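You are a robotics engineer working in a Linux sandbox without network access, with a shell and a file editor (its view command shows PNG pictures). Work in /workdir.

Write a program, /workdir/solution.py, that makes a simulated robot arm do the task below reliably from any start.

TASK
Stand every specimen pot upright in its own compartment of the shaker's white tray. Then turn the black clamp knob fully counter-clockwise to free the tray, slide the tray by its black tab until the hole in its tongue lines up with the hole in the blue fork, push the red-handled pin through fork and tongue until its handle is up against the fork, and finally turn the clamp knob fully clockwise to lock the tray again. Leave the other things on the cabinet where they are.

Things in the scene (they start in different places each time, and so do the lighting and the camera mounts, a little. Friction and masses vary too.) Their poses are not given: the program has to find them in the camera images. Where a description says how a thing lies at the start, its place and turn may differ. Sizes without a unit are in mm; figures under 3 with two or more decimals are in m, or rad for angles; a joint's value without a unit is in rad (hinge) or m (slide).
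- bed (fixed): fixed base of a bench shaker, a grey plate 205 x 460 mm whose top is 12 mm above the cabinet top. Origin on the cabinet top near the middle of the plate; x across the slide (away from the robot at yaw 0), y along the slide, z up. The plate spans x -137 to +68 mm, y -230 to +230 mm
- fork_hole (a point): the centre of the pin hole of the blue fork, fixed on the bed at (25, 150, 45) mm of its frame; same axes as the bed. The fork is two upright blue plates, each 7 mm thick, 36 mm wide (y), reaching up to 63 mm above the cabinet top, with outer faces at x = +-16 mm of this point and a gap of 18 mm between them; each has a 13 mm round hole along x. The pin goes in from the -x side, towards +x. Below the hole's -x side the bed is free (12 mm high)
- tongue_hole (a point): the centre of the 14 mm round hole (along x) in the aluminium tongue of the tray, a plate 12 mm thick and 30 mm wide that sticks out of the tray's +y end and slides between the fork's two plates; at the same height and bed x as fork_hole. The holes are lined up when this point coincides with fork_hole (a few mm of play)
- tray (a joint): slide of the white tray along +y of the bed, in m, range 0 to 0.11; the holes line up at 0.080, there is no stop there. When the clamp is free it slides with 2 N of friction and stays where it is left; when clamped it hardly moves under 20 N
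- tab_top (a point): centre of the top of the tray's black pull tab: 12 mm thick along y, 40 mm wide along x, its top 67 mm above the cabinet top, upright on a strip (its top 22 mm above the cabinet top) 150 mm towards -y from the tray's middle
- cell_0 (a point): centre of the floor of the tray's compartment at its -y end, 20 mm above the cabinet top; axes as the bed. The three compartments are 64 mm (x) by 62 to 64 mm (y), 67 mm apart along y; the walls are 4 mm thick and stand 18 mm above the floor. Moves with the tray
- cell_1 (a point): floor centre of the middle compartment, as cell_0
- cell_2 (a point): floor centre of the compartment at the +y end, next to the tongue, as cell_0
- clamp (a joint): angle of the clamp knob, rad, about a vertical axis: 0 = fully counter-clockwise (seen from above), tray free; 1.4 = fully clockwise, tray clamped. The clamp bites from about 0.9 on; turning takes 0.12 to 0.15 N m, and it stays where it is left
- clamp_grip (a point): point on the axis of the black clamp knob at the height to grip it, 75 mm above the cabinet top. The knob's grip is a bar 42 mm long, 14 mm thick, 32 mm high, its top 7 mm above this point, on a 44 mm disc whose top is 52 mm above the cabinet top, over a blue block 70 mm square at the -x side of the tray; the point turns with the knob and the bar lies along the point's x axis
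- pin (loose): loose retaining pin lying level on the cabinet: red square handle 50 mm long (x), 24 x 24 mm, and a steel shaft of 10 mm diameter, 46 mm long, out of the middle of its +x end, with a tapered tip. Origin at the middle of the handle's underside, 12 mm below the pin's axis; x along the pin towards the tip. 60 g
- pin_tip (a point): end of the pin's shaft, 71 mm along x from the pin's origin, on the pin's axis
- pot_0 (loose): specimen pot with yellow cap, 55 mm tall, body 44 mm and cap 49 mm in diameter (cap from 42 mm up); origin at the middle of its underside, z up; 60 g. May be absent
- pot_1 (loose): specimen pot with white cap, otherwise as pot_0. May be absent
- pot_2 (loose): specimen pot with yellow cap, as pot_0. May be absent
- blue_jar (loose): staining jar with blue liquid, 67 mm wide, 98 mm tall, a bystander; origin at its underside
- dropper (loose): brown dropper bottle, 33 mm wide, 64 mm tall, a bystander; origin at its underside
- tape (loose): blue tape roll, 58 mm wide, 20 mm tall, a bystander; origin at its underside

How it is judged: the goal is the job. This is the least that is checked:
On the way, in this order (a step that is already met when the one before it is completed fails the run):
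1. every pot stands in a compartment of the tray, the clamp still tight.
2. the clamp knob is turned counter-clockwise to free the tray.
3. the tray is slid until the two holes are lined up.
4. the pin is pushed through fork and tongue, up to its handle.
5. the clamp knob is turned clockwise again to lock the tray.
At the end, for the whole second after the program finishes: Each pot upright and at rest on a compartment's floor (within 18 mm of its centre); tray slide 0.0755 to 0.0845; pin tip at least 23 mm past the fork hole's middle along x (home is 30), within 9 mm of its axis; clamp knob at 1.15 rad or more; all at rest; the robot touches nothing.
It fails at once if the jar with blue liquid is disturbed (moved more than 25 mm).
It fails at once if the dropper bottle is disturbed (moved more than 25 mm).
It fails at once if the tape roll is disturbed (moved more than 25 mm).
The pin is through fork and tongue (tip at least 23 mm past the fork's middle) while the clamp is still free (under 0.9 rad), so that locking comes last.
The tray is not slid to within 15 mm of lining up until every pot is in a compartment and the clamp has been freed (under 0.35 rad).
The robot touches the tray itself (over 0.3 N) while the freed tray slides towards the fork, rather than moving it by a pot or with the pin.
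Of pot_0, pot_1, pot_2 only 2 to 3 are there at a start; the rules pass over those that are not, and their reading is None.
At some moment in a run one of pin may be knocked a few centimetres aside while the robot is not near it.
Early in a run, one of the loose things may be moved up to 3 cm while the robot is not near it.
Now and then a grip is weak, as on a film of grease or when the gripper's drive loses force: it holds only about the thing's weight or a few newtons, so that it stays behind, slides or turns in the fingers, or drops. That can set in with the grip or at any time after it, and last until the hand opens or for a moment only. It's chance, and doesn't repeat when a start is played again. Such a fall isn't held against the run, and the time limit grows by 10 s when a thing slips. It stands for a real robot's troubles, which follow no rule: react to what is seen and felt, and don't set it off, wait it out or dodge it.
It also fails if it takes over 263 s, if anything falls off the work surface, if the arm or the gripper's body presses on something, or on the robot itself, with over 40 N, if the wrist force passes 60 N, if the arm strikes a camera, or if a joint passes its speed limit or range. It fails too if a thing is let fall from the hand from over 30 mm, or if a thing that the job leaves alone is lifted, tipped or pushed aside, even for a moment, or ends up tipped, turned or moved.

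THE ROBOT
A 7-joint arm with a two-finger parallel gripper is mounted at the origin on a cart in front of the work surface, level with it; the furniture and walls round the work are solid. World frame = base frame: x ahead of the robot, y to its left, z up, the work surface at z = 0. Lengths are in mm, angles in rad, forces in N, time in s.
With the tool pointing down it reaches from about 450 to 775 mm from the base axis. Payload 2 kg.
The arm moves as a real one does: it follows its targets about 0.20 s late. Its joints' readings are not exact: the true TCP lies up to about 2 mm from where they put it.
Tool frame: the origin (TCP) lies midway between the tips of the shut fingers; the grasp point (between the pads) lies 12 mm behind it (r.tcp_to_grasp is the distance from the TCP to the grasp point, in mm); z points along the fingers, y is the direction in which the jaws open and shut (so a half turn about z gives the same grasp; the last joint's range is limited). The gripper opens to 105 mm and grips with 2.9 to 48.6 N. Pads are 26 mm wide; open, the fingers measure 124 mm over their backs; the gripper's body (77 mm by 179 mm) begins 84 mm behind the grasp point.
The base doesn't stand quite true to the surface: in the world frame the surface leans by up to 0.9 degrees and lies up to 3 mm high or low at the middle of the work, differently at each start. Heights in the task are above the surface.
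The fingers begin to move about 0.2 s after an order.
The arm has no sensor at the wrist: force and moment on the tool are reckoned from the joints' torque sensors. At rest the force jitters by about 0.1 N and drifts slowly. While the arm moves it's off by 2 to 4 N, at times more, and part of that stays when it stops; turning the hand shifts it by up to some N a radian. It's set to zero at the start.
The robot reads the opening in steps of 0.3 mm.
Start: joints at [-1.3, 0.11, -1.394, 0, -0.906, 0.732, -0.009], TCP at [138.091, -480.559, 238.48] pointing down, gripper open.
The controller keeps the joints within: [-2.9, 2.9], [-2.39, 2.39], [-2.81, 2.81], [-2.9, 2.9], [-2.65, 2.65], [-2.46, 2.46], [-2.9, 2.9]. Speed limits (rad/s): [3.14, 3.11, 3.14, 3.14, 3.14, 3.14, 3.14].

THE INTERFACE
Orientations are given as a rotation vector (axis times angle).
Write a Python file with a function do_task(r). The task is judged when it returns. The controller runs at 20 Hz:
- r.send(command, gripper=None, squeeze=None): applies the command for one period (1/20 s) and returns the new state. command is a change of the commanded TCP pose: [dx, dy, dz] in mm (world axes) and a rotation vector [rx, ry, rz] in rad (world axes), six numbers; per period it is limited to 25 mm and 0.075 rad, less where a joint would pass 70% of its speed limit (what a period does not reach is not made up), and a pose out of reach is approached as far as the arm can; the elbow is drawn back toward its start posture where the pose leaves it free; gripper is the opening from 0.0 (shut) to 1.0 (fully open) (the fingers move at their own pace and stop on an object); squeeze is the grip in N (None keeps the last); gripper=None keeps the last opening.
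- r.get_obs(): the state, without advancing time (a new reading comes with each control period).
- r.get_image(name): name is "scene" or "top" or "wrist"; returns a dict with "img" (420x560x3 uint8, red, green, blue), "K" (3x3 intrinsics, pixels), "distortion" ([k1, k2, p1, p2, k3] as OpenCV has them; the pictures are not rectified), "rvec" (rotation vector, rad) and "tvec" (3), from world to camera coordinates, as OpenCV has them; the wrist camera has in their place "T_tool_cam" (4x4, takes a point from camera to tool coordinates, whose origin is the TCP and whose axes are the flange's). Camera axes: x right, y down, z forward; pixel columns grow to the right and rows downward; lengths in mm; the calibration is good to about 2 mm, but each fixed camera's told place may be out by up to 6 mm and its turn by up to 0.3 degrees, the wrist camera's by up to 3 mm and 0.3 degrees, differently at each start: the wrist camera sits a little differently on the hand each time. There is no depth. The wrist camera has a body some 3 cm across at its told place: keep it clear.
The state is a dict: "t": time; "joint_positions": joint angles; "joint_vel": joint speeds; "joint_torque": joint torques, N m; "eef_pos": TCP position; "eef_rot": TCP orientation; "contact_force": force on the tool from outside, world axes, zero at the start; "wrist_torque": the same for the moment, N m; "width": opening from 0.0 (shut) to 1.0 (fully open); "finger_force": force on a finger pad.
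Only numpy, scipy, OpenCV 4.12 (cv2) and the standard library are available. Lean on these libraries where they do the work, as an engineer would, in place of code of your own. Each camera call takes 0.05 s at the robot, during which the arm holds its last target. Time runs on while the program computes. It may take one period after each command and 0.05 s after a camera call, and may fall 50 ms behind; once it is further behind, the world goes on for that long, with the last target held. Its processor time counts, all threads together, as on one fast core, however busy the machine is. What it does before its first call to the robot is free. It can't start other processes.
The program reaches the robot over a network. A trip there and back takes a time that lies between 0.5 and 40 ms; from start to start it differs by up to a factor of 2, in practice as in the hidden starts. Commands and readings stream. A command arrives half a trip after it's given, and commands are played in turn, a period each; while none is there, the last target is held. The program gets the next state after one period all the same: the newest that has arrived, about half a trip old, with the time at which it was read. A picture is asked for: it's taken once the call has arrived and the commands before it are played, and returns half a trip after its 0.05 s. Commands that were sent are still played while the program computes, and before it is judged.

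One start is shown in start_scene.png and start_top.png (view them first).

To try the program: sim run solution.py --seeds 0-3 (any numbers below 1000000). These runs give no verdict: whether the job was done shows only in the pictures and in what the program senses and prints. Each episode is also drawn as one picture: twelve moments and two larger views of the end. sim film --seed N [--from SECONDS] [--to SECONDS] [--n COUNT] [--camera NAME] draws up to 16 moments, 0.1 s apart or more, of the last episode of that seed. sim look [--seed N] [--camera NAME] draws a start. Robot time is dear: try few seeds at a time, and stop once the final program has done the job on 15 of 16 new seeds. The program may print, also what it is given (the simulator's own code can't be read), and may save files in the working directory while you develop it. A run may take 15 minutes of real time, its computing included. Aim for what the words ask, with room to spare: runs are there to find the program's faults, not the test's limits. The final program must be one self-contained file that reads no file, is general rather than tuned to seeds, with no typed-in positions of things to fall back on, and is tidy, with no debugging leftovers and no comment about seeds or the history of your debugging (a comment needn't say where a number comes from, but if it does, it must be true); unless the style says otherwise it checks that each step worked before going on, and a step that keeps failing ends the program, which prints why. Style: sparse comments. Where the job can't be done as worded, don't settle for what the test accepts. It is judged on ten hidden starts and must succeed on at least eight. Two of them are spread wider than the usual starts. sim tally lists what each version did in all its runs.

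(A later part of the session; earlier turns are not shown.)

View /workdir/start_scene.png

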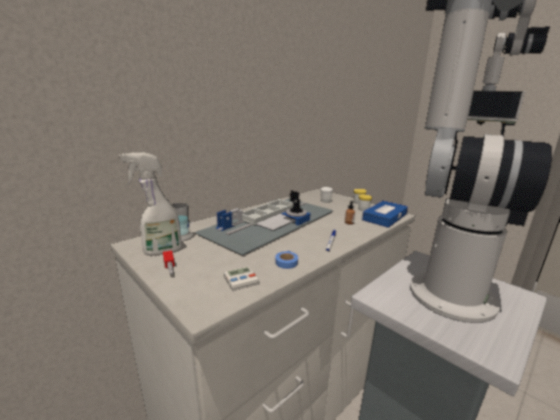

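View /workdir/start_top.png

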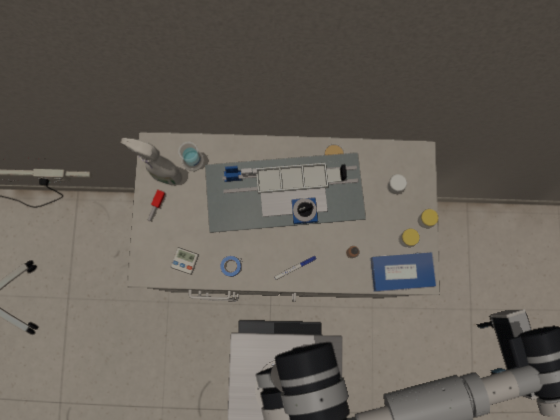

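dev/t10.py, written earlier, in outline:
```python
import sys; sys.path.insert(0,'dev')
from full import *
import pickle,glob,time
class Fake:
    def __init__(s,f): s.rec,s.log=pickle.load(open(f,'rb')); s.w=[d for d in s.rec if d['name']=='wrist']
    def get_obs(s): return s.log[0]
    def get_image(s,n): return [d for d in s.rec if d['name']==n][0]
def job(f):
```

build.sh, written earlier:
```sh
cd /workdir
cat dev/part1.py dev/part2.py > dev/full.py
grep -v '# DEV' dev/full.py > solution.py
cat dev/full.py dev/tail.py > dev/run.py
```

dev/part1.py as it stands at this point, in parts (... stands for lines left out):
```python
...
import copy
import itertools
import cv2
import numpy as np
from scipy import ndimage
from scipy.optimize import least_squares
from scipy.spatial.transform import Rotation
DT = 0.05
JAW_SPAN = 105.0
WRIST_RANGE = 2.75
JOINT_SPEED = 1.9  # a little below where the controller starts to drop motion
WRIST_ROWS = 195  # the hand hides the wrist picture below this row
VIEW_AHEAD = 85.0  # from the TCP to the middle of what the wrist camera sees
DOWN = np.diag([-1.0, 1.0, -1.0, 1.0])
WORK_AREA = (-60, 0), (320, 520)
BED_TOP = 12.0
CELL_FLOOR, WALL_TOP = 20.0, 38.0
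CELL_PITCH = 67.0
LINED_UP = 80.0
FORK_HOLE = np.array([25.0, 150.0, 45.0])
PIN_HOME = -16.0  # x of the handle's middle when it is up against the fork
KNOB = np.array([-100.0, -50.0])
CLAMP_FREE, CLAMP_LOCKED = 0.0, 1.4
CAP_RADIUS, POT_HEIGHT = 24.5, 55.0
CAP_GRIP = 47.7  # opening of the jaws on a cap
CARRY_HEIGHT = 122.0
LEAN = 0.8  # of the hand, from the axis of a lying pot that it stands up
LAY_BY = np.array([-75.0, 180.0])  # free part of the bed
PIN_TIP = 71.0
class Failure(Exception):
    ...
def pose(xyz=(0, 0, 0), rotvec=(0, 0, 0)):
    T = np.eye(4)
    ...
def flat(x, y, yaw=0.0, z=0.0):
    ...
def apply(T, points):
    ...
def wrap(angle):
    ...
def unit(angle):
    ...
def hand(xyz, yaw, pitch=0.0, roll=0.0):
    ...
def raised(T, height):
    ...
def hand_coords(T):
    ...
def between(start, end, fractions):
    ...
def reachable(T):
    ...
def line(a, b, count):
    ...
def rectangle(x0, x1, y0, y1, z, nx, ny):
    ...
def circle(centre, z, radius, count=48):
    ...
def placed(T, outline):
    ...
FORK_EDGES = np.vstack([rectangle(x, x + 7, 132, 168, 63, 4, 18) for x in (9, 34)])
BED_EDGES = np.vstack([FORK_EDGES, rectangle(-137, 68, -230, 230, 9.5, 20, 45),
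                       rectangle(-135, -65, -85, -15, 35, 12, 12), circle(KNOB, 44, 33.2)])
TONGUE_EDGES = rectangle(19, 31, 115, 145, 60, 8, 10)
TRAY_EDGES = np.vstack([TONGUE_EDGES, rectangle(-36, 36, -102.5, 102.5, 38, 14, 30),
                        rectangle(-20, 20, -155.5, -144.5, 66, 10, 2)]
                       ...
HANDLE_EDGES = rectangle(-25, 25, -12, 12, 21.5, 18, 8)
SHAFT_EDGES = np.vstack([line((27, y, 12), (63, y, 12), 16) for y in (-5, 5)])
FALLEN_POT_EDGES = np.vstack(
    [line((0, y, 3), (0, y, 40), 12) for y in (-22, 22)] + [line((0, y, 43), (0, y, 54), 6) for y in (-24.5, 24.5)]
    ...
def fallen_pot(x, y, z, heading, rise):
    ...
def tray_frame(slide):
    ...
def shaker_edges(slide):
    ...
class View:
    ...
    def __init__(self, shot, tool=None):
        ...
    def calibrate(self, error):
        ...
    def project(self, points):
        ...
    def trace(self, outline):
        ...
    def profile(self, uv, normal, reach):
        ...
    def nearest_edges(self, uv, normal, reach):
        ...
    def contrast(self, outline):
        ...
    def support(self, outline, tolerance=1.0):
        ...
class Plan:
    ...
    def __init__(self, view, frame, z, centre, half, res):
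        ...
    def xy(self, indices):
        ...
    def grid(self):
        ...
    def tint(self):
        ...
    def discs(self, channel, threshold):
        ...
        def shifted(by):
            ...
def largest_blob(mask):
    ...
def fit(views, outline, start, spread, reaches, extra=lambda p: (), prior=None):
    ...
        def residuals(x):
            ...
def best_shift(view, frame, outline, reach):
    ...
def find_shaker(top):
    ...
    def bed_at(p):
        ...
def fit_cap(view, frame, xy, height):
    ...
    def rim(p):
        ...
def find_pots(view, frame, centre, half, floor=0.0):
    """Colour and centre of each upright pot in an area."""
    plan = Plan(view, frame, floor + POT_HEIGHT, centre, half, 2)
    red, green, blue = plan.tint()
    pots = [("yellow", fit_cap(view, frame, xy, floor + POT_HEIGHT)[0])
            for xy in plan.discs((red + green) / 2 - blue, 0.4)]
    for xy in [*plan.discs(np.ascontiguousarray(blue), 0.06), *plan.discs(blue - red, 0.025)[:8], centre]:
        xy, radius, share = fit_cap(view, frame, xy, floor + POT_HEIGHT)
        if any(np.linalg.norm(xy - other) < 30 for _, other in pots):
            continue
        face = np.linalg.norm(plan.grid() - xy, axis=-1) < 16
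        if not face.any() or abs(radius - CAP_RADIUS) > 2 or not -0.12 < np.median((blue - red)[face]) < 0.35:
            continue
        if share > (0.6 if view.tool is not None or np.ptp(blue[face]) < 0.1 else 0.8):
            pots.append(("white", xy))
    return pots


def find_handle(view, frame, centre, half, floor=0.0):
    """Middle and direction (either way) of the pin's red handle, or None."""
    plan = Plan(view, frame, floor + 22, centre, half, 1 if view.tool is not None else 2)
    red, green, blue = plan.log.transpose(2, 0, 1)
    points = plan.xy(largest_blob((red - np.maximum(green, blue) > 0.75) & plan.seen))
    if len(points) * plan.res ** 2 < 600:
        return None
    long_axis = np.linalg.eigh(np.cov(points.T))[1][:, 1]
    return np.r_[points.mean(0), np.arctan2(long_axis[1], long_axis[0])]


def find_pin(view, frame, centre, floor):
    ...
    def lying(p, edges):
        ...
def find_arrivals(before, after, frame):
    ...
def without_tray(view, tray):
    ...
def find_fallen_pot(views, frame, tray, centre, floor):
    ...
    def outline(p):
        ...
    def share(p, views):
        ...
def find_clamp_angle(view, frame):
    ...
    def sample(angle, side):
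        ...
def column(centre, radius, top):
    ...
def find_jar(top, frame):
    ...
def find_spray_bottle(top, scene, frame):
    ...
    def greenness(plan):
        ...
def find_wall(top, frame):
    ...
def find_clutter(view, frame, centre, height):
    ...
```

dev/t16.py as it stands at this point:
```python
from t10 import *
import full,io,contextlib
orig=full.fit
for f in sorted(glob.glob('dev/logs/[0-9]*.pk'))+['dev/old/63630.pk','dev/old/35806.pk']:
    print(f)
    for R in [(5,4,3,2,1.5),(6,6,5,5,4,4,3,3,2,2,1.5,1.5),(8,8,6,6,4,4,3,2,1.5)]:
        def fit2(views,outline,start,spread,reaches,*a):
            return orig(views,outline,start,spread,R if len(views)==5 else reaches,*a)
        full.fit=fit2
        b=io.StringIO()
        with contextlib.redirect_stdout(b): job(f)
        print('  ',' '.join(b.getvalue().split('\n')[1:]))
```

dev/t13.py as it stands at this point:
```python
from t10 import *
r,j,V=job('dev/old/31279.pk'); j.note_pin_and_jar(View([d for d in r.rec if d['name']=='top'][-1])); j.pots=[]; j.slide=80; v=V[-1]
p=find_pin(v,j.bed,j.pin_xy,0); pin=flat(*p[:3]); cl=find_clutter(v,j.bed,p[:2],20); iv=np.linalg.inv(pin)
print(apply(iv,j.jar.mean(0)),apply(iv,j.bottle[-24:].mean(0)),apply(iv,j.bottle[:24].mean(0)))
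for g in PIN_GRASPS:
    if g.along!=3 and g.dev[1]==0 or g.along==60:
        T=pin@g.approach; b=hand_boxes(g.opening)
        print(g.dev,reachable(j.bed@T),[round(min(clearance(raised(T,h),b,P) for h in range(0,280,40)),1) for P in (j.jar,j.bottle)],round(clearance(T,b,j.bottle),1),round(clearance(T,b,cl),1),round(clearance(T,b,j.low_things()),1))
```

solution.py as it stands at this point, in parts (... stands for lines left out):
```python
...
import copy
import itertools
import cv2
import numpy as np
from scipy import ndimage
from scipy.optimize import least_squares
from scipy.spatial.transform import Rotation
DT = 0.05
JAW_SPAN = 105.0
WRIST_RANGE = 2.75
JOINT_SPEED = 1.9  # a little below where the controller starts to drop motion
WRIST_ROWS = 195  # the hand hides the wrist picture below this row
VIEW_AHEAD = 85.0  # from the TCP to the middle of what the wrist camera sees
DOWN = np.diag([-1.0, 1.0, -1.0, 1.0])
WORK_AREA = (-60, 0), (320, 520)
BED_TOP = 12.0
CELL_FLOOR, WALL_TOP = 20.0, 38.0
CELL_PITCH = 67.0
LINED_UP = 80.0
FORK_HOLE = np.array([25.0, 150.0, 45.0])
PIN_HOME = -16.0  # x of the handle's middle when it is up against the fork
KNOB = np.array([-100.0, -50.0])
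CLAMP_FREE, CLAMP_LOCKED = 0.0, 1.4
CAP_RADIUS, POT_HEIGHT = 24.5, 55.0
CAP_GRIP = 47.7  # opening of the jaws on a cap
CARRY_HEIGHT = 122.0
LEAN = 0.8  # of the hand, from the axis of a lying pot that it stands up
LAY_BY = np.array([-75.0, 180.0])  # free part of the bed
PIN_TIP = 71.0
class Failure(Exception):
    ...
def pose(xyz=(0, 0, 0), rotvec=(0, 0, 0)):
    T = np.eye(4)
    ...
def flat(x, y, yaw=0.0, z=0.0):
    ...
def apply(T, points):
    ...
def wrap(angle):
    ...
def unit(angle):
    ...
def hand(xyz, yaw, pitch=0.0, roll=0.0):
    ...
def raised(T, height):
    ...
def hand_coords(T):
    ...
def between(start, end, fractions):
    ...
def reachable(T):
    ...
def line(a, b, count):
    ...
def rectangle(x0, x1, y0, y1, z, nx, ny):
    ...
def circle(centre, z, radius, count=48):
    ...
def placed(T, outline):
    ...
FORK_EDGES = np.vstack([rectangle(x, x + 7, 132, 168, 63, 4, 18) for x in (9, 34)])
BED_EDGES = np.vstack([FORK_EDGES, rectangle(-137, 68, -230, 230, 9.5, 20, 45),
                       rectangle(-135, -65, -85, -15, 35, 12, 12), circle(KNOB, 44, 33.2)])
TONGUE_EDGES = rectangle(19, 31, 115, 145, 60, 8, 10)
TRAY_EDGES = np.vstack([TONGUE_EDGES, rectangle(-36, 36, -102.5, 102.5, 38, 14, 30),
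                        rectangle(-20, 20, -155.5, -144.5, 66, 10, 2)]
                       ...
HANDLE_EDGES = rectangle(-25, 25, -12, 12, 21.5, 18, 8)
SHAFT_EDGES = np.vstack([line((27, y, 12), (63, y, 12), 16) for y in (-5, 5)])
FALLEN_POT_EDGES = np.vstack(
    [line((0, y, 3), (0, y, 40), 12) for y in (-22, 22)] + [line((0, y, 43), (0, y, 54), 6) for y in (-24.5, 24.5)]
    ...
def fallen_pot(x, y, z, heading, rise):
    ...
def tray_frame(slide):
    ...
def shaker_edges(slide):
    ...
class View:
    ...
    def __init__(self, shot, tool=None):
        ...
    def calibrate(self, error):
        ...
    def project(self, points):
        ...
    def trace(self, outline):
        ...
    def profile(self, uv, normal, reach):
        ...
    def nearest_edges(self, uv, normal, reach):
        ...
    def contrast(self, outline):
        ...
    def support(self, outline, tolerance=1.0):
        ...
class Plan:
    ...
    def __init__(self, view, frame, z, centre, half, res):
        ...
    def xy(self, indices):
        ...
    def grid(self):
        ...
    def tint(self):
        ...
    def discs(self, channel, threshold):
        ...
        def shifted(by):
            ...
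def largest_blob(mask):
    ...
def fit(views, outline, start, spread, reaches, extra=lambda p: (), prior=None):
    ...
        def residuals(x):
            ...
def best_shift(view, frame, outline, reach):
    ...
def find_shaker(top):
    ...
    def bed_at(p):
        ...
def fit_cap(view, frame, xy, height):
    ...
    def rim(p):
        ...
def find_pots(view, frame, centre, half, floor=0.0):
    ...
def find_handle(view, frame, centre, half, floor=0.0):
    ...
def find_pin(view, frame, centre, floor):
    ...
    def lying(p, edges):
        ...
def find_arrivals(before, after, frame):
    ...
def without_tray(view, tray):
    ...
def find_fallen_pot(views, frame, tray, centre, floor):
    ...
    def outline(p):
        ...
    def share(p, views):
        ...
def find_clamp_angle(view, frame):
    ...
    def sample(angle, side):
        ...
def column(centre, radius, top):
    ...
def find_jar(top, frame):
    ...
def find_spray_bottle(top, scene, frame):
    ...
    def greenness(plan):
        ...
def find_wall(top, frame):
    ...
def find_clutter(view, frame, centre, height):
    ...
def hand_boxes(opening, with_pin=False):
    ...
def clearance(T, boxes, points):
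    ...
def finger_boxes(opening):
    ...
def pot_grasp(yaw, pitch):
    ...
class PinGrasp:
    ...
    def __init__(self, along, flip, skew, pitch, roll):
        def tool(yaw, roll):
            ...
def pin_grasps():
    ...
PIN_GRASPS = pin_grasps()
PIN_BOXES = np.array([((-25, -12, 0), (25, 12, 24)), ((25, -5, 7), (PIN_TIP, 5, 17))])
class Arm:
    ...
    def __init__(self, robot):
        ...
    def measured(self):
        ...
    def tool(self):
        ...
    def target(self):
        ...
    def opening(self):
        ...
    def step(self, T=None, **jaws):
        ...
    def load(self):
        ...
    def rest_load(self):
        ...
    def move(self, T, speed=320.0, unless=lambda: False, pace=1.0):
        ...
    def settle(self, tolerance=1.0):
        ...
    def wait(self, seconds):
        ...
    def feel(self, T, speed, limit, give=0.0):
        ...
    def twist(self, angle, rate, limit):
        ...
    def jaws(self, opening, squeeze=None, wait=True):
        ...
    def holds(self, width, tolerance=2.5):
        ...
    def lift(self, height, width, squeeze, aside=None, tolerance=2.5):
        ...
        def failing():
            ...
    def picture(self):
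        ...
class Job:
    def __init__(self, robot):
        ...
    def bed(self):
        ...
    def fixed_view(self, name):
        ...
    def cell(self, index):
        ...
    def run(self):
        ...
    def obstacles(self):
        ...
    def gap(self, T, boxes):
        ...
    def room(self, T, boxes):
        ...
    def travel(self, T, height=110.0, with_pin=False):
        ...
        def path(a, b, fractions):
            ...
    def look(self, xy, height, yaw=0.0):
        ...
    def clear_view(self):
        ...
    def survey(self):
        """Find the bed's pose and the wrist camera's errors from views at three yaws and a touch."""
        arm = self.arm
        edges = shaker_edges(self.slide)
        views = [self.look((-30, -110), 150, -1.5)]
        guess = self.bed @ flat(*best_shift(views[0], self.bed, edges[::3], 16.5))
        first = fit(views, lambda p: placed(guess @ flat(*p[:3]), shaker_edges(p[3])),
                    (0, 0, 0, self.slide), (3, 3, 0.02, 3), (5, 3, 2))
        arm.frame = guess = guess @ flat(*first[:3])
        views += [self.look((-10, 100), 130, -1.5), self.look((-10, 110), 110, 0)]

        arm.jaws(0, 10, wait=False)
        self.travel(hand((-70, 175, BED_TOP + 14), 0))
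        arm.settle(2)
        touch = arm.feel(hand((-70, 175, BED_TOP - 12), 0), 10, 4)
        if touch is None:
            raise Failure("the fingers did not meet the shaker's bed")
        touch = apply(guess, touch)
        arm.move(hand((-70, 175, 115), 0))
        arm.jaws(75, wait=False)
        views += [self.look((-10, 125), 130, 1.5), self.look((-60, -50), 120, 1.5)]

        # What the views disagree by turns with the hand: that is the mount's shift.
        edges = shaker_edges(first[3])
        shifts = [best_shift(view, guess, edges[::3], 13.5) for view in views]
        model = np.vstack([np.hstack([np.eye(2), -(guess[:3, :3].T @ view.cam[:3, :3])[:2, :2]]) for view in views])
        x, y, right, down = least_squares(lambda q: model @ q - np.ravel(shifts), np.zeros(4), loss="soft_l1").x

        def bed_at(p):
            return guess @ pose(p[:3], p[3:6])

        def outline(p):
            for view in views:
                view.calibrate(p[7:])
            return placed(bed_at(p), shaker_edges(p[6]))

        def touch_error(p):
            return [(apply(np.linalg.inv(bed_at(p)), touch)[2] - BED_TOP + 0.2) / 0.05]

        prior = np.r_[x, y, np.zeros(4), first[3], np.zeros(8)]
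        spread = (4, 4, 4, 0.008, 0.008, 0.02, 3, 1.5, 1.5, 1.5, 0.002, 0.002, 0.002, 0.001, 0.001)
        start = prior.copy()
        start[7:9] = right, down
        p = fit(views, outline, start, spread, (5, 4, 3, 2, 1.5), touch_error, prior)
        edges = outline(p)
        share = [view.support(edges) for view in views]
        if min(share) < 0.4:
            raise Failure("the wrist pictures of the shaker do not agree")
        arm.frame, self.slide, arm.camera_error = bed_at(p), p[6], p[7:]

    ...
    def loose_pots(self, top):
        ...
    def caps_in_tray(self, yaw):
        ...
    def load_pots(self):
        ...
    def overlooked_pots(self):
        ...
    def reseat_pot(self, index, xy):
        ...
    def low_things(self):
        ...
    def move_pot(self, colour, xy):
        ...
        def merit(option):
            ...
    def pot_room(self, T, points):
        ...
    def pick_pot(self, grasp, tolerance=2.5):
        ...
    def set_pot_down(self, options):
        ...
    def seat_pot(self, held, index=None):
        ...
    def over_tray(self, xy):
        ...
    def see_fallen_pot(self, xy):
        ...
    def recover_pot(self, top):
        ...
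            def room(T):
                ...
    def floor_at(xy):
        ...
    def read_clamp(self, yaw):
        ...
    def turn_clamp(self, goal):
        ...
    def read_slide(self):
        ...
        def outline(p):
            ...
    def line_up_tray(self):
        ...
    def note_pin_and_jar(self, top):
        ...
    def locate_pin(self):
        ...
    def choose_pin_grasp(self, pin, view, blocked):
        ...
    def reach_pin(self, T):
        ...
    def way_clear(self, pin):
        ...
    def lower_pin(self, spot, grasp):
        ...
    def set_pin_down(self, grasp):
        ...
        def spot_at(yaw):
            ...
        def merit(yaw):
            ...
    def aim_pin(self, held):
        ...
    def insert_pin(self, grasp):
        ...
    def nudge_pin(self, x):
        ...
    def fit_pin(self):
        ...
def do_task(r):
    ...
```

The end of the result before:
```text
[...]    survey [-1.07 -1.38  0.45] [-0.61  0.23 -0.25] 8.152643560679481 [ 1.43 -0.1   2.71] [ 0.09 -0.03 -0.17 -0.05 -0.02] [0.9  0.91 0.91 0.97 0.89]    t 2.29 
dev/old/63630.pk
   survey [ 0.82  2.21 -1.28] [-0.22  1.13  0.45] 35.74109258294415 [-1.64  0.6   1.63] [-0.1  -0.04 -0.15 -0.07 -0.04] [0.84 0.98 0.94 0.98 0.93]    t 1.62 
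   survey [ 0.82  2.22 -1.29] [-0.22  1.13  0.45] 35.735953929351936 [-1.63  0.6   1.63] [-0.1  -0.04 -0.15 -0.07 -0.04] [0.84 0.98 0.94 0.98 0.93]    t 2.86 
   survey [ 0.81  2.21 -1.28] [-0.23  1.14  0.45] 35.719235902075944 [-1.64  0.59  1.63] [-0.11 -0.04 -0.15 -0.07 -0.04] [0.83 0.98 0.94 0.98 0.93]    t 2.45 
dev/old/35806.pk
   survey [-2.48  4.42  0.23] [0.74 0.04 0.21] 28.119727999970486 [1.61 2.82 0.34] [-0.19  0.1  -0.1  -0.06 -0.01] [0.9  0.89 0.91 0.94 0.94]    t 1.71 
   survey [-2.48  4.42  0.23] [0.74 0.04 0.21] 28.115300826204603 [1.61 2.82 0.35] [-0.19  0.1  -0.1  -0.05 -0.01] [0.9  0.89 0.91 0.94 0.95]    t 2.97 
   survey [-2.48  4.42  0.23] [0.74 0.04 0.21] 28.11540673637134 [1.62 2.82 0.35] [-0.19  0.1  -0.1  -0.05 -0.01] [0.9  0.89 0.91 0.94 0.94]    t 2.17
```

```bash
cd /workdir && python3 - <<'E'
def rep(f,a,b):
    s=open(f).read(); assert s.count(a)==1,(a,s.count(a)); open(f,'w').write(s.replace(a,b))
p1,p2='dev/part1.py','dev/part2.py'
rep(p2,'''        start = prior.copy()
        start[7:9] = right, down
        p = fit(views, outline, start, spread, (5, 4, 3, 2, 1.5), touch_error, prior)
        edges = outline(p)
        share = [view.support(edges) for view in views]
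        print("survey", p[:3], np.degrees(p[3:6]), p[6], p[7:10], np.degrees(p[10:]), np.round(share, 2))  # DEV
        if min(share) < 0.4:
''','''        p = prior.copy()
        p[7:9] = right, down
        for _ in range(3):
            p = fit(views, outline, p, spread, (8, 8, 6, 6, 4, 4, 3, 2, 1.5), touch_error, prior)
            edges = outline(p)
            share = [view.support(edges) for view in views]
            print("survey", p[:3], np.degrees(p[3:6]), p[6], p[7:10], np.degrees(p[10:]), np.round(share, 2))  # DEV
            if min(share) > 0.75:
                break
        if min(share) < 0.4:
''')
rep(p1,'''    points = plan.xy(largest_blob((red - np.maximum(green, blue) > 0.75) & plan.seen))
''','''    redness = (red - np.maximum(green, blue)) * plan.seen
    reddest = ndimage.minimum_filter(redness, int(14 / plan.res)).max()
    points = plan.xy(largest_blob(redness > max(0.6 * reddest, 0.35)))
''')
E
sh dev/build.sh
cat > dev/t17.py <<'E'
from t10 import *
import io,contextlib
for f in sorted(glob.glob('dev/logs/[0-9]*.pk'))+['dev/old/63630.pk','dev/old/35806.pk','dev/old/31279.pk','dev/old/16085.pk','dev/old/79476.pk','dev/old/60491.pk']:
    print(f)
    r,j,V=job(f)
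    for s in [x for x in r.rec if x['name']=='top'][:3]: print('   top',find_handle(View(s),j.top_frame,*WORK_AREA))
    for v in V:
        c=apply(np.linalg.inv(j.bed),v.cam[:3,3])
        if abs(c[2]-298)<4 and c[1]>100:
            fl=33 if abs(c[0]+30)<15 and abs(c[1]-150)<12 else j.floor_at(c); p=find_pin(v,j.bed,c[:2]+(15,0),fl)
            pl=Plan(v,j.bed,fl+22,c[:2]+(15,0),90,1); R,G,B=pl.log.transpose(2,0,1); red=(R-np.maximum(G,B))*pl.seen; m=ndimage.minimum_filter(red,14).max()
            print('   pin',p,fl,round(m,2),len(largest_blob(red>max(.6*m,.35))))
E
python3 dev/t17.py | grep -v label | cut -c1-170
```

```text
dev/logs/21743.pk
survey [-2.72  0.77  1.07] [-0.21  1.18  0.53] 47.32567253222145 [ 1.4   0.8  -1.67] [ 0.01  0.09 -0.06 -0.06 -0.04] [0.83 0.97 0.86 0.97 0.9 ]
   t 2.39
   top [-53.32 310.79  -2.46]
   top [-41.1  377.32   0.89]
   top [-41.04 377.39   0.89]
   pin [-38.67 380.13   0.89  -2.68] 0.0 1.52 1137
   pin [-38.79 380.34   0.89  -2.9 ] 0.0 1.54 1139
   pin [-93.49 180.56  -0.     7.81] 12.0 1.51 1182
   pin [-18.08 150.32   6.27  25.58] 33 1.74 1121
dev/logs/34559.pk
survey [-1.13  1.25  2.34] [0.5  0.55 0.03] 4.664655599993239 [0.79 0.45 1.07] [-0.09 -0.03 -0.07 -0.03 -0.02] [0.96 0.96 0.92 1.   0.95]
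   t 2.51
   top [-70.77 331.47   1.32]
   top [-141.7   333.57    0.97]
   top [-141.63  333.6     0.96]
dev/logs/38700.pk
survey [ 0.44 -0.38  2.24] [-0.    0.63  0.2 ] 25.524579983168934 [-0.46 -0.2  -0.96] [ 0.01 -0.06 -0.14 -0.06 -0.03] [0.88 0.93 0.91 0.89 0.89]
   t 2.68
   top [-86.65 317.34   1.36]
   top [-110.16  259.02    1.41]
   top [-110.16  259.02    1.41]
   pin [-108.52  259.12    1.43   -0.51] 0.0 1.92 1130
   pin [-74.67 149.8    0.    10.32] 12.0 2.29 1174
   pin [-81.44 145.5    0.14   9.37] 12.0 2.36 1130
   pin [-18.33 150.2   -0.01  29.18] 33 2.36 1098
dev/logs/44976.pk
survey [1.17 2.23 3.36] [-0.25  0.27 -0.44] 29.27178205750262 [-0.65  2.51  2.17] [-0.11 -0.02 -0.28 -0.05 -0.03] [0.93 0.93 0.88 0.98 0.94]
   t 2.35
   top [ 10.78 312.16  -2.9 ]
   top [-60.78 331.4   -2.69]
   pin [-59.69 330.96   0.46  -1.46] 0.0 2.01 1124
   pin [-18.01 149.83  -0.    27.21] 33 2.17 1101
dev/logs/61601.pk
survey [2.48 1.76 2.65] [-0.79  0.49  0.4 ] 42.481492710206695 [-0.33  1.54  2.88] [ 0.   -0.09 -0.17 -0.08 -0.03] [0.8  0.93 0.91 0.96 0.88]
   t 2.42
   top [-101.1   345.92    1.55]
   top [-101.06  346.01    1.55]
   top [-101.1   345.92    1.55]
   pin [-99.13 346.71   1.59  -2.3 ] 0.0 1.68 1154
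   pin [-95.14 179.96   6.29   9.74] 12.0 1.69 1141
   pin [-94.81 179.92   6.29  10.21] 12.0 1.67 1136
   pin [-18.31 149.81   0.01  27.31] 33 1.97 1111
dev/logs/83994.pk
survey [-1.07 -1.38  0.45] [-0.61  0.23 -0.25] 8.152643560679481 [ 1.43 -0.1   2.71] [ 0.09 -0.03 -0.17 -0.05 -0.02] [0.9  0.91 0.91 0.97 0.89]
   t 2.37
   top [ 30.23 473.12   1.74]
   top [ -1.74 444.41   1.52]
   top [ -1.78 444.34   1.51]
   pin [ -0.37 446.82   4.69  -1.55] 0.0 2.26 1132
   pin [-86.83 195.93   5.39   9.08] 12.0 2.19 1127
   pin [-18.22 149.69   6.29  27.29] 33 2.37 1108
dev/old/63630.pk
survey [ 0.81  2.21 -1.28] [-0.23  1.14  0.45] 35.719235902075944 [-1.64  0.59  1.63] [-0.11 -0.04 -0.15 -0.07 -0.04] [0.83 0.98 0.94 0.98 0.93]
   t 2.31
   top [-33.09 393.98   1.53]
dev/old/35806.pk
survey [-2.48  4.42  0.23] [0.74 0.04 0.21] 28.11540673637134 [1.62 2.82 0.35] [-0.19  0.1  -0.1  -0.05 -0.01] [0.9  0.89 0.91 0.94 0.94]
   t 2.44
   top [ -2.12 342.84   1.79]
dev/old/31279.pk
survey [-1.09 -1.01 -2.19] [-0.21  0.69  0.7 ] 40.657481207777444 [-0.32 -1.48  0.89] [ 0.07  0.14 -0.31 -0.06 -0.02] [0.89 0.94 0.9  0.96 0.94]
   t 2.42
   top [-137.65  367.23    2.25]
   top [-84.41 341.79   2.41]
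   pin [-83.9  344.08   5.55  -1.23] 0.0 1.93 1128
dev/old/16085.pk
survey [-2.26 -0.29  0.77] [-0.15  0.57  0.07] 0.12018940375775926 [ 0.98 -0.13  0.12] [-0.01  0.17 -0.03 -0.03 -0.01] [0.87 0.89 0.94 0.97 0.84]
   t 2.53
   top [-16.7  337.84   2.49]
   top [-31.48 357.09   2.5 ]
   top [-31.46 356.93   2.49]
   pin [-29.65 358.95   2.49   0.23] 0.0 2.07 1138
   pin [-92.72 169.95   0.01   9.26] 12.0 2.27 1126
   pin [-92.55 169.99   0.01   9.08] 12.0 2.25 1139
   pin [-18.29 150.29   3.14  26.97] 33 2.3 1100
dev/old/79476.pk
survey [-0.36  1.01  1.46] [0.73 0.24 0.11] 14.9597797921811 [0.53 0.39 1.08] [ 0.02 -0.06 -0.02 -0.05 -0.02] [0.95 0.96 0.86 0.98 0.97]
   t 2.47
   top [-81.83 388.61  -2.44]
   top [-136.09  404.98   -2.7 ]
   top [-136.09  404.98   -2.7 ]
   pin [-134.84  404.46   -2.74   -1.94] 0.0 1.73 1127
   pin [-75.18 149.44   0.     9.78] 12.0 1.51 1145
   pin [-17.78 149.95   6.29  27.32] 33 1.73 1127
dev/old/60491.pk
survey [-0.84  0.59 -0.37] [0.01 0.8  0.5 ] 5.962016100366158 [ 0.38 -0.17  1.13] [-0.02 -0.04 -0.34 -0.05 -0.03] [0.95 0.95 0.91 1.   0.96]
   t 2.42
   top [-44.2  359.89   1.03]
   top [-16.63 392.62   1.08]
   pin [-14.41 392.84   4.23  -1.19] 0.0 1.58 1143
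   pin [-86.01 205.58   4.72  10.13] 12.0 1.44 1165
   pin [-18.32 149.8    0.01  28.85] 33 1.54 1149
```

```bash
cd /workdir && cat > dev/t18.py <<'E'
from t10 import *
r,j,V=job('dev/logs/44976.pk'); v=V[1]; xy0=np.array([-19.09,-280.12])
print(find_pots(v,j.bed,xy0,75))
pl=Plan(v,j.bed,55,xy0,75,2); R,G,Bl=pl.tint()
for xy in [*pl.discs(np.ascontiguousarray(Bl),0.0)[:4],*pl.discs(Bl-R,0.0)[:4],xy0]:
    c=fit_cap(v,j.bed,xy,55); face=np.linalg.norm(pl.grid()-c[0],axis=-1)<16; print(xy,c,np.median((Bl-R)[face]))
im=cv2.resize(v.img[:200,:,::-1].astype(np.uint8),None,fx=2,fy=2,interpolation=cv2.INTER_CUBIC)
cv2.imwrite('dev/m.png',im)
E
python3 dev/t18.py; cat dev/t12.py
```

View /workdir/dev/m.png

```text
label 206.6 3.1 shifts [ 0.   0.   3.  -3.   6.   1.5  4.5  4.5  3.   6. ] [ 1.92 -1.27  1.92 -1.27  5.92  1.25  3.68  5.41  3.68  5.41]
survey [1.17 2.23 3.36] [-0.25  0.27 -0.44] 29.27178205750262 [-0.65  2.51  2.17] [-0.11 -0.02 -0.28 -0.05 -0.03] [0.93 0.93 0.88 0.98 0.94]
   t 2.3
[]
[ -18.09 -279.12] (array([ -17.6 , -278.86]), np.float64(23.6051319661351), np.float64(0.9791666666666666)) 0.35188437
[ -94.09 -259.12] (array([ -92.53, -258.66]), np.float64(24.030741341499144), np.float64(0.1875)) -0.02886486
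[  55.91 -247.12] (array([  55.95, -246.84]), np.float64(24.639494561830876), np.float64(0.08333333333333333)) 0.0041742325
[ -32.09 -241.12] (array([ -32.62, -241.87]), np.float64(24.81750005963369), np.float64(0.22916666666666666)) -0.02113676
[ -18.09 -279.12] (array([ -17.6 , -278.86]), np.float64(23.6051319661351), np.float64(0.9791666666666666)) 0.35188437
[ -56.09 -219.12] (array([ -57.36, -221.82]), np.float64(23.989085113100025), np.float64(0.06896551724137931)) 0.13568115
[  31.91 -215.12] (array([  32.16, -217.63]), np.float64(22.90420220935688), np.float64(0.3333333333333333)) 0.10610652
[ -68.09 -297.12] (array([ -67.31, -297.56]), np.float64(24.56124070680342), np.float64(0.125)) -0.01087141
[ -19.09 -280.12] (array([ -18.28, -279.5 ]), np.float64(24.286384509505613), np.float64(0.8541666666666666)) 0.35251188
from t10 import *
import os
for s in range(48):
    d=pickle.load(open(f'dev/st/{s}.pk','rb'))
    class R:
        def get_obs(s): return dict(eef_pos=np.array([138,-480,238.]),eef_rot=np.array([-1.889,-2.509,0]))
        def get_image(s,n): return d[n]
    j=Job(R()); print('@',s,''.join(c[0] for c,x in j.pots),min(fit_cap(j.first_top,j.bed,x,55)[2] for c,x in j.pots).round(2),j.wall)
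for f in glob.glob('dev/logs/drop*.pk')+glob.glob('dev/old/[0-9]*.pk'):
    r,j,V=job(f)
    for v in V:
        c=apply(np.linalg.inv(j.bed),v.cam[:3,3])
        if abs(c[2]-303)<3 and c[1]<-150: print('#',f,[(k,(x-c[:2]).round()) for k,x in find_pots(v,j.bed,c[:2],75)])
r,j,V=job('dev/old/31279.pk'); j.note_pin_and_jar(View([d for d in r.rec if d['name']=='top'][-1])); j.pots=[]; j.slide=80; v=V[-1]
p=find_pin(v,j.bed,j.pin_xy,0); g=j.choose_pin_grasp(flat(*p[:3]),v,[]); print('#',g.dev,j.room(flat(*p[:3])@g.approach,hand_boxes(g.opening)),j.way_clear(flat(*p[:3])))
im=v.img[:220,:,::-1].astype(np.uint8).copy()
for u in v.project(apply(j.bed,j.jar)): cv2.circle(im,tuple(u.round().astype(int)),0,(0,0,255))
cv2.imwrite('dev/m.png',cv2.resize(im,None,fx=2,fy=2))
```

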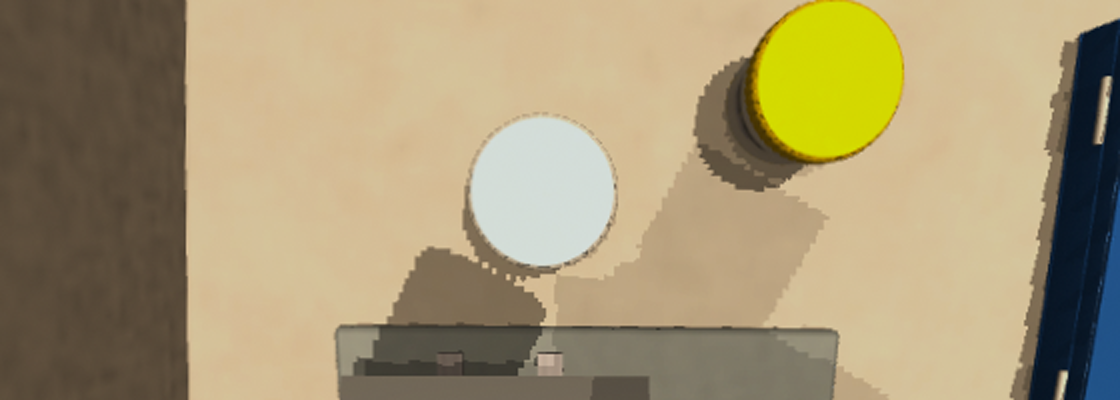

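```bash
cd /workdir && cat > dev/t19.py <<'E'
from t10 import *
import io,contextlib
for s in range(48):
    d=pickle.load(open(f'dev/st/{s}.pk','rb'))
    view=View(d['top']); frame,_=find_shaker(view)
    plan = Plan(view, frame, 55, *WORK_AREA, 2); red,green,blue=plan.tint(); out=[]; done=[]
    for xy in [*plan.discs(np.ascontiguousarray(blue), 0.06), *plan.discs(blue - red, 0.025)[:8]]:
        xy,radius,share=fit_cap(view,frame,xy,55)
        face = np.linalg.norm(plan.grid() - xy, axis=-1) < 16
        if abs(radius-24.5)>2 or share<0.5 or any(np.linalg.norm(xy-o)<10 for o in done): continue
        done.append(xy); ab=plan.log[face]
        out.append('(%4d %4d) r%.1f sh%.2f rel%.2f abs%.2f ptp%.2f'%(*xy,radius,share,np.median((blue-red)[face]),np.median(ab[:,2]-ab[:,0]),np.ptp(blue[face])))
    print(s,' | '.join(out))
E
python3 dev/t19.py
```

```text
0 (  50 -395) r24.2 sh0.96 rel0.05 abs-0.13 ptp0.00 | (  21  149) r23.1 sh0.58 rel1.09 abs0.91 ptp0.72
1 (  99 -286) r23.4 sh1.00 rel0.10 abs-0.16 ptp0.01 | (  19  147) r24.3 sh0.69 rel1.09 abs0.84 ptp0.83 | ( 130  285) r25.2 sh0.60 rel0.44 abs0.19 ptp0.24
2 (  81 -287) r24.1 sh1.00 rel0.08 abs-0.11 ptp0.01 | (  21  147) r23.6 sh0.58 rel1.10 abs0.91 ptp0.93 | ( -94  388) r25.2 sh0.50 rel0.44 abs0.25 ptp0.37
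3 ( -23 -305) r24.0 sh1.00 rel0.05 abs-0.11 ptp0.00 | (  21  148) r23.7 sh0.58 rel1.12 abs0.96 ptp0.81 | ( 103  319) r24.0 sh0.56 rel0.32 abs0.16 ptp0.31
4 ( -81 -285) r23.5 sh1.00 rel0.16 abs0.05 ptp0.00 | (  -6 -151) r24.4 sh0.54 rel0.16 abs0.05 ptp0.08 | (  20  147) r23.4 sh0.58 rel1.04 abs0.93 ptp1.01 | (  36  289) r25.2 sh0.54 rel0.43 abs0.32 ptp0.20
5 (  -8 -166) r24.5 sh0.54 rel0.22 abs0.06 ptp0.53 | (  48 -388) r23.8 sh1.00 rel0.22 abs0.06 ptp0.00 | (  55  289) r25.2 sh0.54 rel0.44 abs0.28 ptp0.24 | (  21  146) r23.9 sh0.50 rel1.07 abs0.92 ptp1.16
6 ( -21 -329) r23.8 sh0.94 rel0.14 abs0.03 ptp0.01 | (  61  292) r25.8 sh0.58 rel0.40 abs0.29 ptp0.18
7 (   2 -320) r23.8 sh0.96 rel0.20 abs0.03 ptp0.00 | (  45  272) r25.2 sh0.58 rel0.52 abs0.35 ptp0.23
8 ( -34 -286) r23.8 sh1.00 rel0.21 abs0.03 ptp0.01 | ( 147  225) r25.5 sh0.60 rel0.43 abs0.26 ptp0.23 | (  21  148) r23.6 sh0.52 rel1.06 abs0.88 ptp1.07
9 (  96  316) r25.6 sh0.62 rel0.45 abs0.27 ptp0.22 | (  -8 -145) r24.8 sh0.54 rel0.20 abs0.02 ptp0.23
10 (-122 -335) r23.7 sh1.00 rel0.08 abs-0.14 ptp0.01 | (  -7 -150) r23.7 sh0.56 rel0.08 abs-0.14 ptp0.40
11 (  -7 -311) r24.0 sh1.00 rel0.06 abs-0.12 ptp0.01 | (-108  333) r25.1 sh0.58 rel0.42 abs0.24 ptp0.30 | (  20  147) r23.7 sh0.50 rel1.09 abs0.91 ptp0.81
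12 (  -9 -193) r25.1 sh0.50 rel0.09 abs-0.06 ptp0.64 | (  20  147) r23.6 sh0.69 rel1.10 abs0.96 ptp1.08 | (  72  290) r25.6 sh0.62 rel0.44 abs0.30 ptp0.21 | (  -9 -137) r24.5 sh0.71 rel0.17 abs0.02 ptp0.07
13 (-180 -316) r24.0 sh1.00 rel0.06 abs-0.10 ptp0.01 | (  89  284) r25.4 sh0.56 rel0.41 abs0.25 ptp0.23
14 (  -8 -145) r23.8 sh0.52 rel0.08 abs-0.13 ptp0.13 | (-141 -290) r23.8 sh1.00 rel0.07 abs-0.14 ptp0.01 | (  21  147) r23.8 sh0.60 rel1.09 abs0.88 ptp0.59
15 ( -74 -367) r23.6 sh1.00 rel0.15 abs0.03 ptp0.01 | ( 104  271) r25.3 sh0.50 rel0.36 abs0.24 ptp0.21 | (  22  147) r23.7 sh0.62 rel0.55 abs0.43 ptp0.74
16 (  -8 -147) r24.5 sh0.50 rel0.20 abs0.05 ptp0.05 | (-140 -321) r24.1 sh0.98 rel0.20 abs0.05 ptp0.01
17 ( -12 -325) r23.7 sh1.00 rel0.18 abs-0.11 ptp0.01 | (  -7 -167) r24.2 sh0.56 rel0.13 abs-0.16 ptp0.02 | (  32  298) r25.2 sh0.54 rel0.45 abs0.17 ptp0.26 | (  22  148) r23.6 sh0.56 rel0.55 abs0.27 ptp0.71
18 (  44 -293) r23.9 sh1.00 rel0.06 abs-0.15 ptp0.01 | (  37  266) r25.4 sh0.54 rel0.43 abs0.21 ptp0.24 | (  20  146) r24.2 sh0.67 rel1.11 abs0.89 ptp0.98
19 ( -10 -148) r23.5 sh0.58 rel0.15 abs-0.04 ptp0.08 | (  42 -332) r23.7 sh1.00 rel0.12 abs-0.07 ptp0.01 | (  22  148) r23.9 sh0.62 rel0.74 abs0.55 ptp0.69 | (  52  318) r25.4 sh0.54 rel0.42 abs0.23 ptp0.22
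20 (  -8 -156) r23.5 sh0.52 rel0.04 abs-0.15 ptp0.59
21 (-140 -361) r24.1 sh1.00 rel0.15 abs0.01 ptp0.01
22 ( -67 -318) r23.8 sh1.00 rel0.20 abs0.05 ptp0.01 | ( 115  278) r25.3 sh0.73 rel0.44 abs0.29 ptp0.20
23 ( -39 -324) r24.4 sh1.00 rel0.06 abs-0.20 ptp0.01 | ( -16   25) r23.6 sh0.52 rel0.02 abs-0.23 ptp0.12
24 (-108 -283) r23.9 sh1.00 rel0.09 abs0.03 ptp0.00
25 (-127 -260) r23.9 sh1.00 rel0.04 abs-0.15 ptp0.06 | ( -85   12) r25.3 sh0.56 rel0.06 abs-0.13 ptp0.07 | (  77  344) r25.2 sh0.58 rel0.42 abs0.23 ptp0.28 | (  21  149) r23.3 sh0.60 rel0.54 abs0.34 ptp0.61
26 (  -7 -137) r24.4 sh0.58 rel0.14 abs0.01 ptp0.06 | ( -41  370) r25.7 sh0.58 rel0.44 abs0.31 ptp0.20 | (  21  148) r23.5 sh0.60 rel0.81 abs0.68 ptp0.69
27 (  -7 -134) r24.2 sh0.54 rel0.12 abs-0.06 ptp0.49 | (-100 -384) r24.0 sh1.00 rel0.16 abs-0.02 ptp0.01 | (  50  298) r25.6 sh0.65 rel0.49 abs0.31 ptp0.24 | (  20  148) r24.2 sh0.52 rel1.10 abs0.92 ptp0.97
28 (  -8 -154) r25.5 sh0.54 rel0.10 abs-0.00 ptp0.74 | (-148 -337) r23.7 sh1.00 rel0.11 abs0.01 ptp0.00 | (  21  148) r23.6 sh0.60 rel1.11 abs1.01 ptp0.97
29 ( 111 -314) r24.0 sh1.00 rel0.11 abs-0.11 ptp0.01 | (  -6 -169) r24.4 sh0.56 rel0.12 abs-0.10 ptp0.06 | (  20  147) r23.7 sh0.56 rel1.12 abs0.90 ptp0.74 | (  89  282) r25.5 sh0.54 rel0.45 abs0.23 ptp0.22
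30 ( 134  307) r24.8 sh0.50 rel0.40 abs0.26 ptp0.26 | (  20  147) r23.6 sh0.73 rel0.67 abs0.53 ptp0.71
31 (  26 -308) r23.9 sh1.00 rel0.21 abs0.02 ptp0.00 | (  20  149) r24.2 sh0.56 rel1.12 abs0.93 ptp1.15 | (  72  310) r25.9 sh0.62 rel0.48 abs0.29 ptp0.27 | (  -9 -197) r25.2 sh0.67 rel0.09 abs-0.10 ptp0.88
32 (  21  148) r24.0 sh0.54 rel1.08 abs1.04 ptp1.12
33 (  -4 -152) r24.4 sh0.50 rel0.02 abs-0.06 ptp0.32 | (  21  148) r23.6 sh0.52 rel1.14 abs1.05 ptp0.97 | (  53  275) r25.5 sh0.52 rel0.44 abs0.35 ptp0.16
34 (  -8 -287) r23.6 sh1.00 rel0.21 abs-0.01 ptp0.01 | ( 122  284) r25.3 sh0.56 rel0.43 abs0.21 ptp0.21
35 ( 113  298) r25.5 sh0.52 rel0.41 abs0.21 ptp0.25 | (  22  149) r23.6 sh0.52 rel0.52 abs0.32 ptp0.59
36 (  -5 -143) r24.3 sh0.54 rel0.24 abs0.05 ptp0.03 | (  48 -286) r23.6 sh1.00 rel0.21 abs0.02 ptp0.01 | (  21  149) r23.1 sh0.62 rel0.63 abs0.44 ptp0.75 | ( 105  282) r25.5 sh0.54 rel0.43 abs0.25 ptp0.23
37 (  -4 -435) r24.1 sh0.79 rel0.19 abs0.02 ptp0.01 | ( 124  261) r25.3 sh0.71 rel0.47 abs0.30 ptp0.22
38 ( -86 -343) r23.9 sh1.00 rel0.19 abs0.04 ptp0.01 | (  80  302) r25.7 sh0.69 rel0.43 abs0.29 ptp0.21
39 (  71 -300) r23.9 sh1.00 rel0.20 abs0.03 ptp0.01 | (  51  303) r25.6 sh0.54 rel0.46 abs0.29 ptp0.20 | (  21  147) r23.9 sh0.67 rel1.11 abs0.94 ptp0.81 | (  -7 -154) r25.0 sh0.54 rel0.22 abs0.05 ptp0.44
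40 (  -6 -131) r23.7 sh0.54 rel0.17 abs0.02 ptp0.12 | ( 126  253) r25.6 sh0.62 rel0.44 abs0.29 ptp0.24 | (  22  148) r23.6 sh0.50 rel0.69 abs0.53 ptp0.75
41 (-198 -219) r23.9 sh1.00 rel0.05 abs-0.14 ptp0.01
42 ( -50 -397) r24.1 sh0.94 rel0.18 abs0.04 ptp0.01 | ( 103  284) r25.3 sh0.56 rel0.41 abs0.27 ptp0.21
43 ( -19 -280) r24.1 sh1.00 rel0.23 abs-0.01 ptp0.01 | (  -9 -151) r23.7 sh0.62 rel0.19 abs-0.05 ptp0.35 | ( 117  267) r25.5 sh0.58 rel0.49 abs0.25 ptp0.23
44 (  -2   14) r24.3 sh0.60 rel0.07 abs-0.14 ptp0.06 | ( 158  346) r25.3 sh0.54 rel0.47 abs0.26 ptp0.26
45 (-162 -292) r24.0 sh1.00 rel0.06 abs-0.15 ptp0.01 | ( -15   29) r25.7 sh0.54 rel0.00 abs-0.21 ptp0.01 | ( -14  -35) r25.7 sh0.56 rel-0.00 abs-0.21 ptp0.01 | (  21  148) r23.6 sh0.52 rel1.12 abs0.91 ptp0.77
46 (  -8 -129) r24.2 sh0.67 rel0.23 abs0.04 ptp0.07 | (  79  312) r25.4 sh0.50 rel0.50 abs0.30 ptp0.23
47 (  58 -312) r23.9 sh1.00 rel0.14 abs0.01 ptp0.01 | (  -6 -134) r24.2 sh0.50 rel0.13 abs0.00 ptp0.12 | (  20  147) r23.6 sh0.73 rel1.14 abs1.01 ptp1.15 | (  54  304) r25.1 sh0.58 rel0.44 abs0.32 ptp0.24
```

```bash
cd /workdir && python3 - <<'E'
def rep(f,a,b):
    s=open(f).read(); assert s.count(a)==1,(a,s.count(a)); open(f,'w').write(s.replace(a,b))
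p1,p2='dev/part1.py','dev/part2.py'
rep(p1,'''        if not face.any() or abs(radius - CAP_RADIUS) > 2 or not -0.12 < np.median((blue - red)[face]) < 0.35:
            continue
        if share > (0.6 if view.tool is not None or np.ptp(blue[face]) < 0.1 else 0.8):
''','''        if not face.any() or abs(radius - CAP_RADIUS) > 2:
            continue
        white = np.median((blue - red)[face]) > -0.12 and np.median(plan.log[face] @ (-1, 0, 1)) < 0.2
        needed = 0.6 if view.tool is not None else 0.68 if np.ptp(blue[face]) < 0.1 else 0.8
        if white and share > needed:
''')
E
sh dev/build.sh; cat > dev/t20.py <<'E'
from t10 import *
import io,contextlib
def alter(shot,gain,haze):
    s=dict(shot); s['img']=np.clip(shot['img']*np.array(gain)+haze,0,255).astype(np.uint8); return s
for s in range(48):
    d=pickle.load(open(f'dev/st/{s}.pk','rb')); out=[]
    for gain,haze in (((1,1,1),0),((.7,.7,.7),0),((1.1,1.1,1.1),10),((.92,1,1.06),0),((1.05,1,.9),0)):
        class R:
            def get_obs(s): return dict(eef_pos=np.array([138,-480,238.]),eef_rot=np.array([-1.889,-2.509,0]))
            def get_image(s,n): return alter(d[n],gain,haze)
        with contextlib.redirect_stdout(io.StringIO()):
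            try: j=Job(R())
            except Failure as e: out.append(None); continue
        h=find_handle(j.first_top,j.bed,*WORK_AREA)
        out.append((''.join(c[0] for c,x in j.pots),j.bed[:2,3],j.jar[:,:2].mean(0) if len(j.jar) else np.zeros(2),j.bottle[:,:2].mean(0) if len(j.bottle) else np.zeros(2),np.zeros(2) if h is None else h[:2],np.array([j.wall])))
    print(s,out[0][0],[ (i,'none') if o is None else (i,o[0],[round(np.linalg.norm(a-b)) for a,b in zip(o[1:],out[0][1:])]) for i,o in enumerate(out) if o is None or o[0]!=out[0][0] or max(np.linalg.norm(a-b) for a,b in zip(o[1:],out[0][1:]))>6])
E
python3 dev/t20.py; python3 dev/t18.py | sed -n 4p
```

```text
0 yyw []
1 yw []
2 yyw []
3 yw []
4 yw []
5 yw []
6 yyw []
7 yyw []
8 yw []
9 yy []
10 yyw []
11 yw []
12 yy []
13 yyw []
14 yw []
15 yw []
16 yyw []
17 yyw []
18 yyw []
19 yw []
20 yy []
21 yyw []
22 yyw []
23 yw []
24 yyw []
25 yyw []
26 yy []
27 yyw []
28 yyw []
29 yyw []
30 yy []
31 yyw []
32 yy []
33 yy []
34 yw []
35 yy []
36 yyw []
37 yyw []
38 yw []
39 yyw []
40 yy []
41 yw []
42 yyw []
43 yyw []
44 yy []
45 yw []
46 yy []
47 yyw []
[('white', array([ -17.6 , -278.86]))]
```

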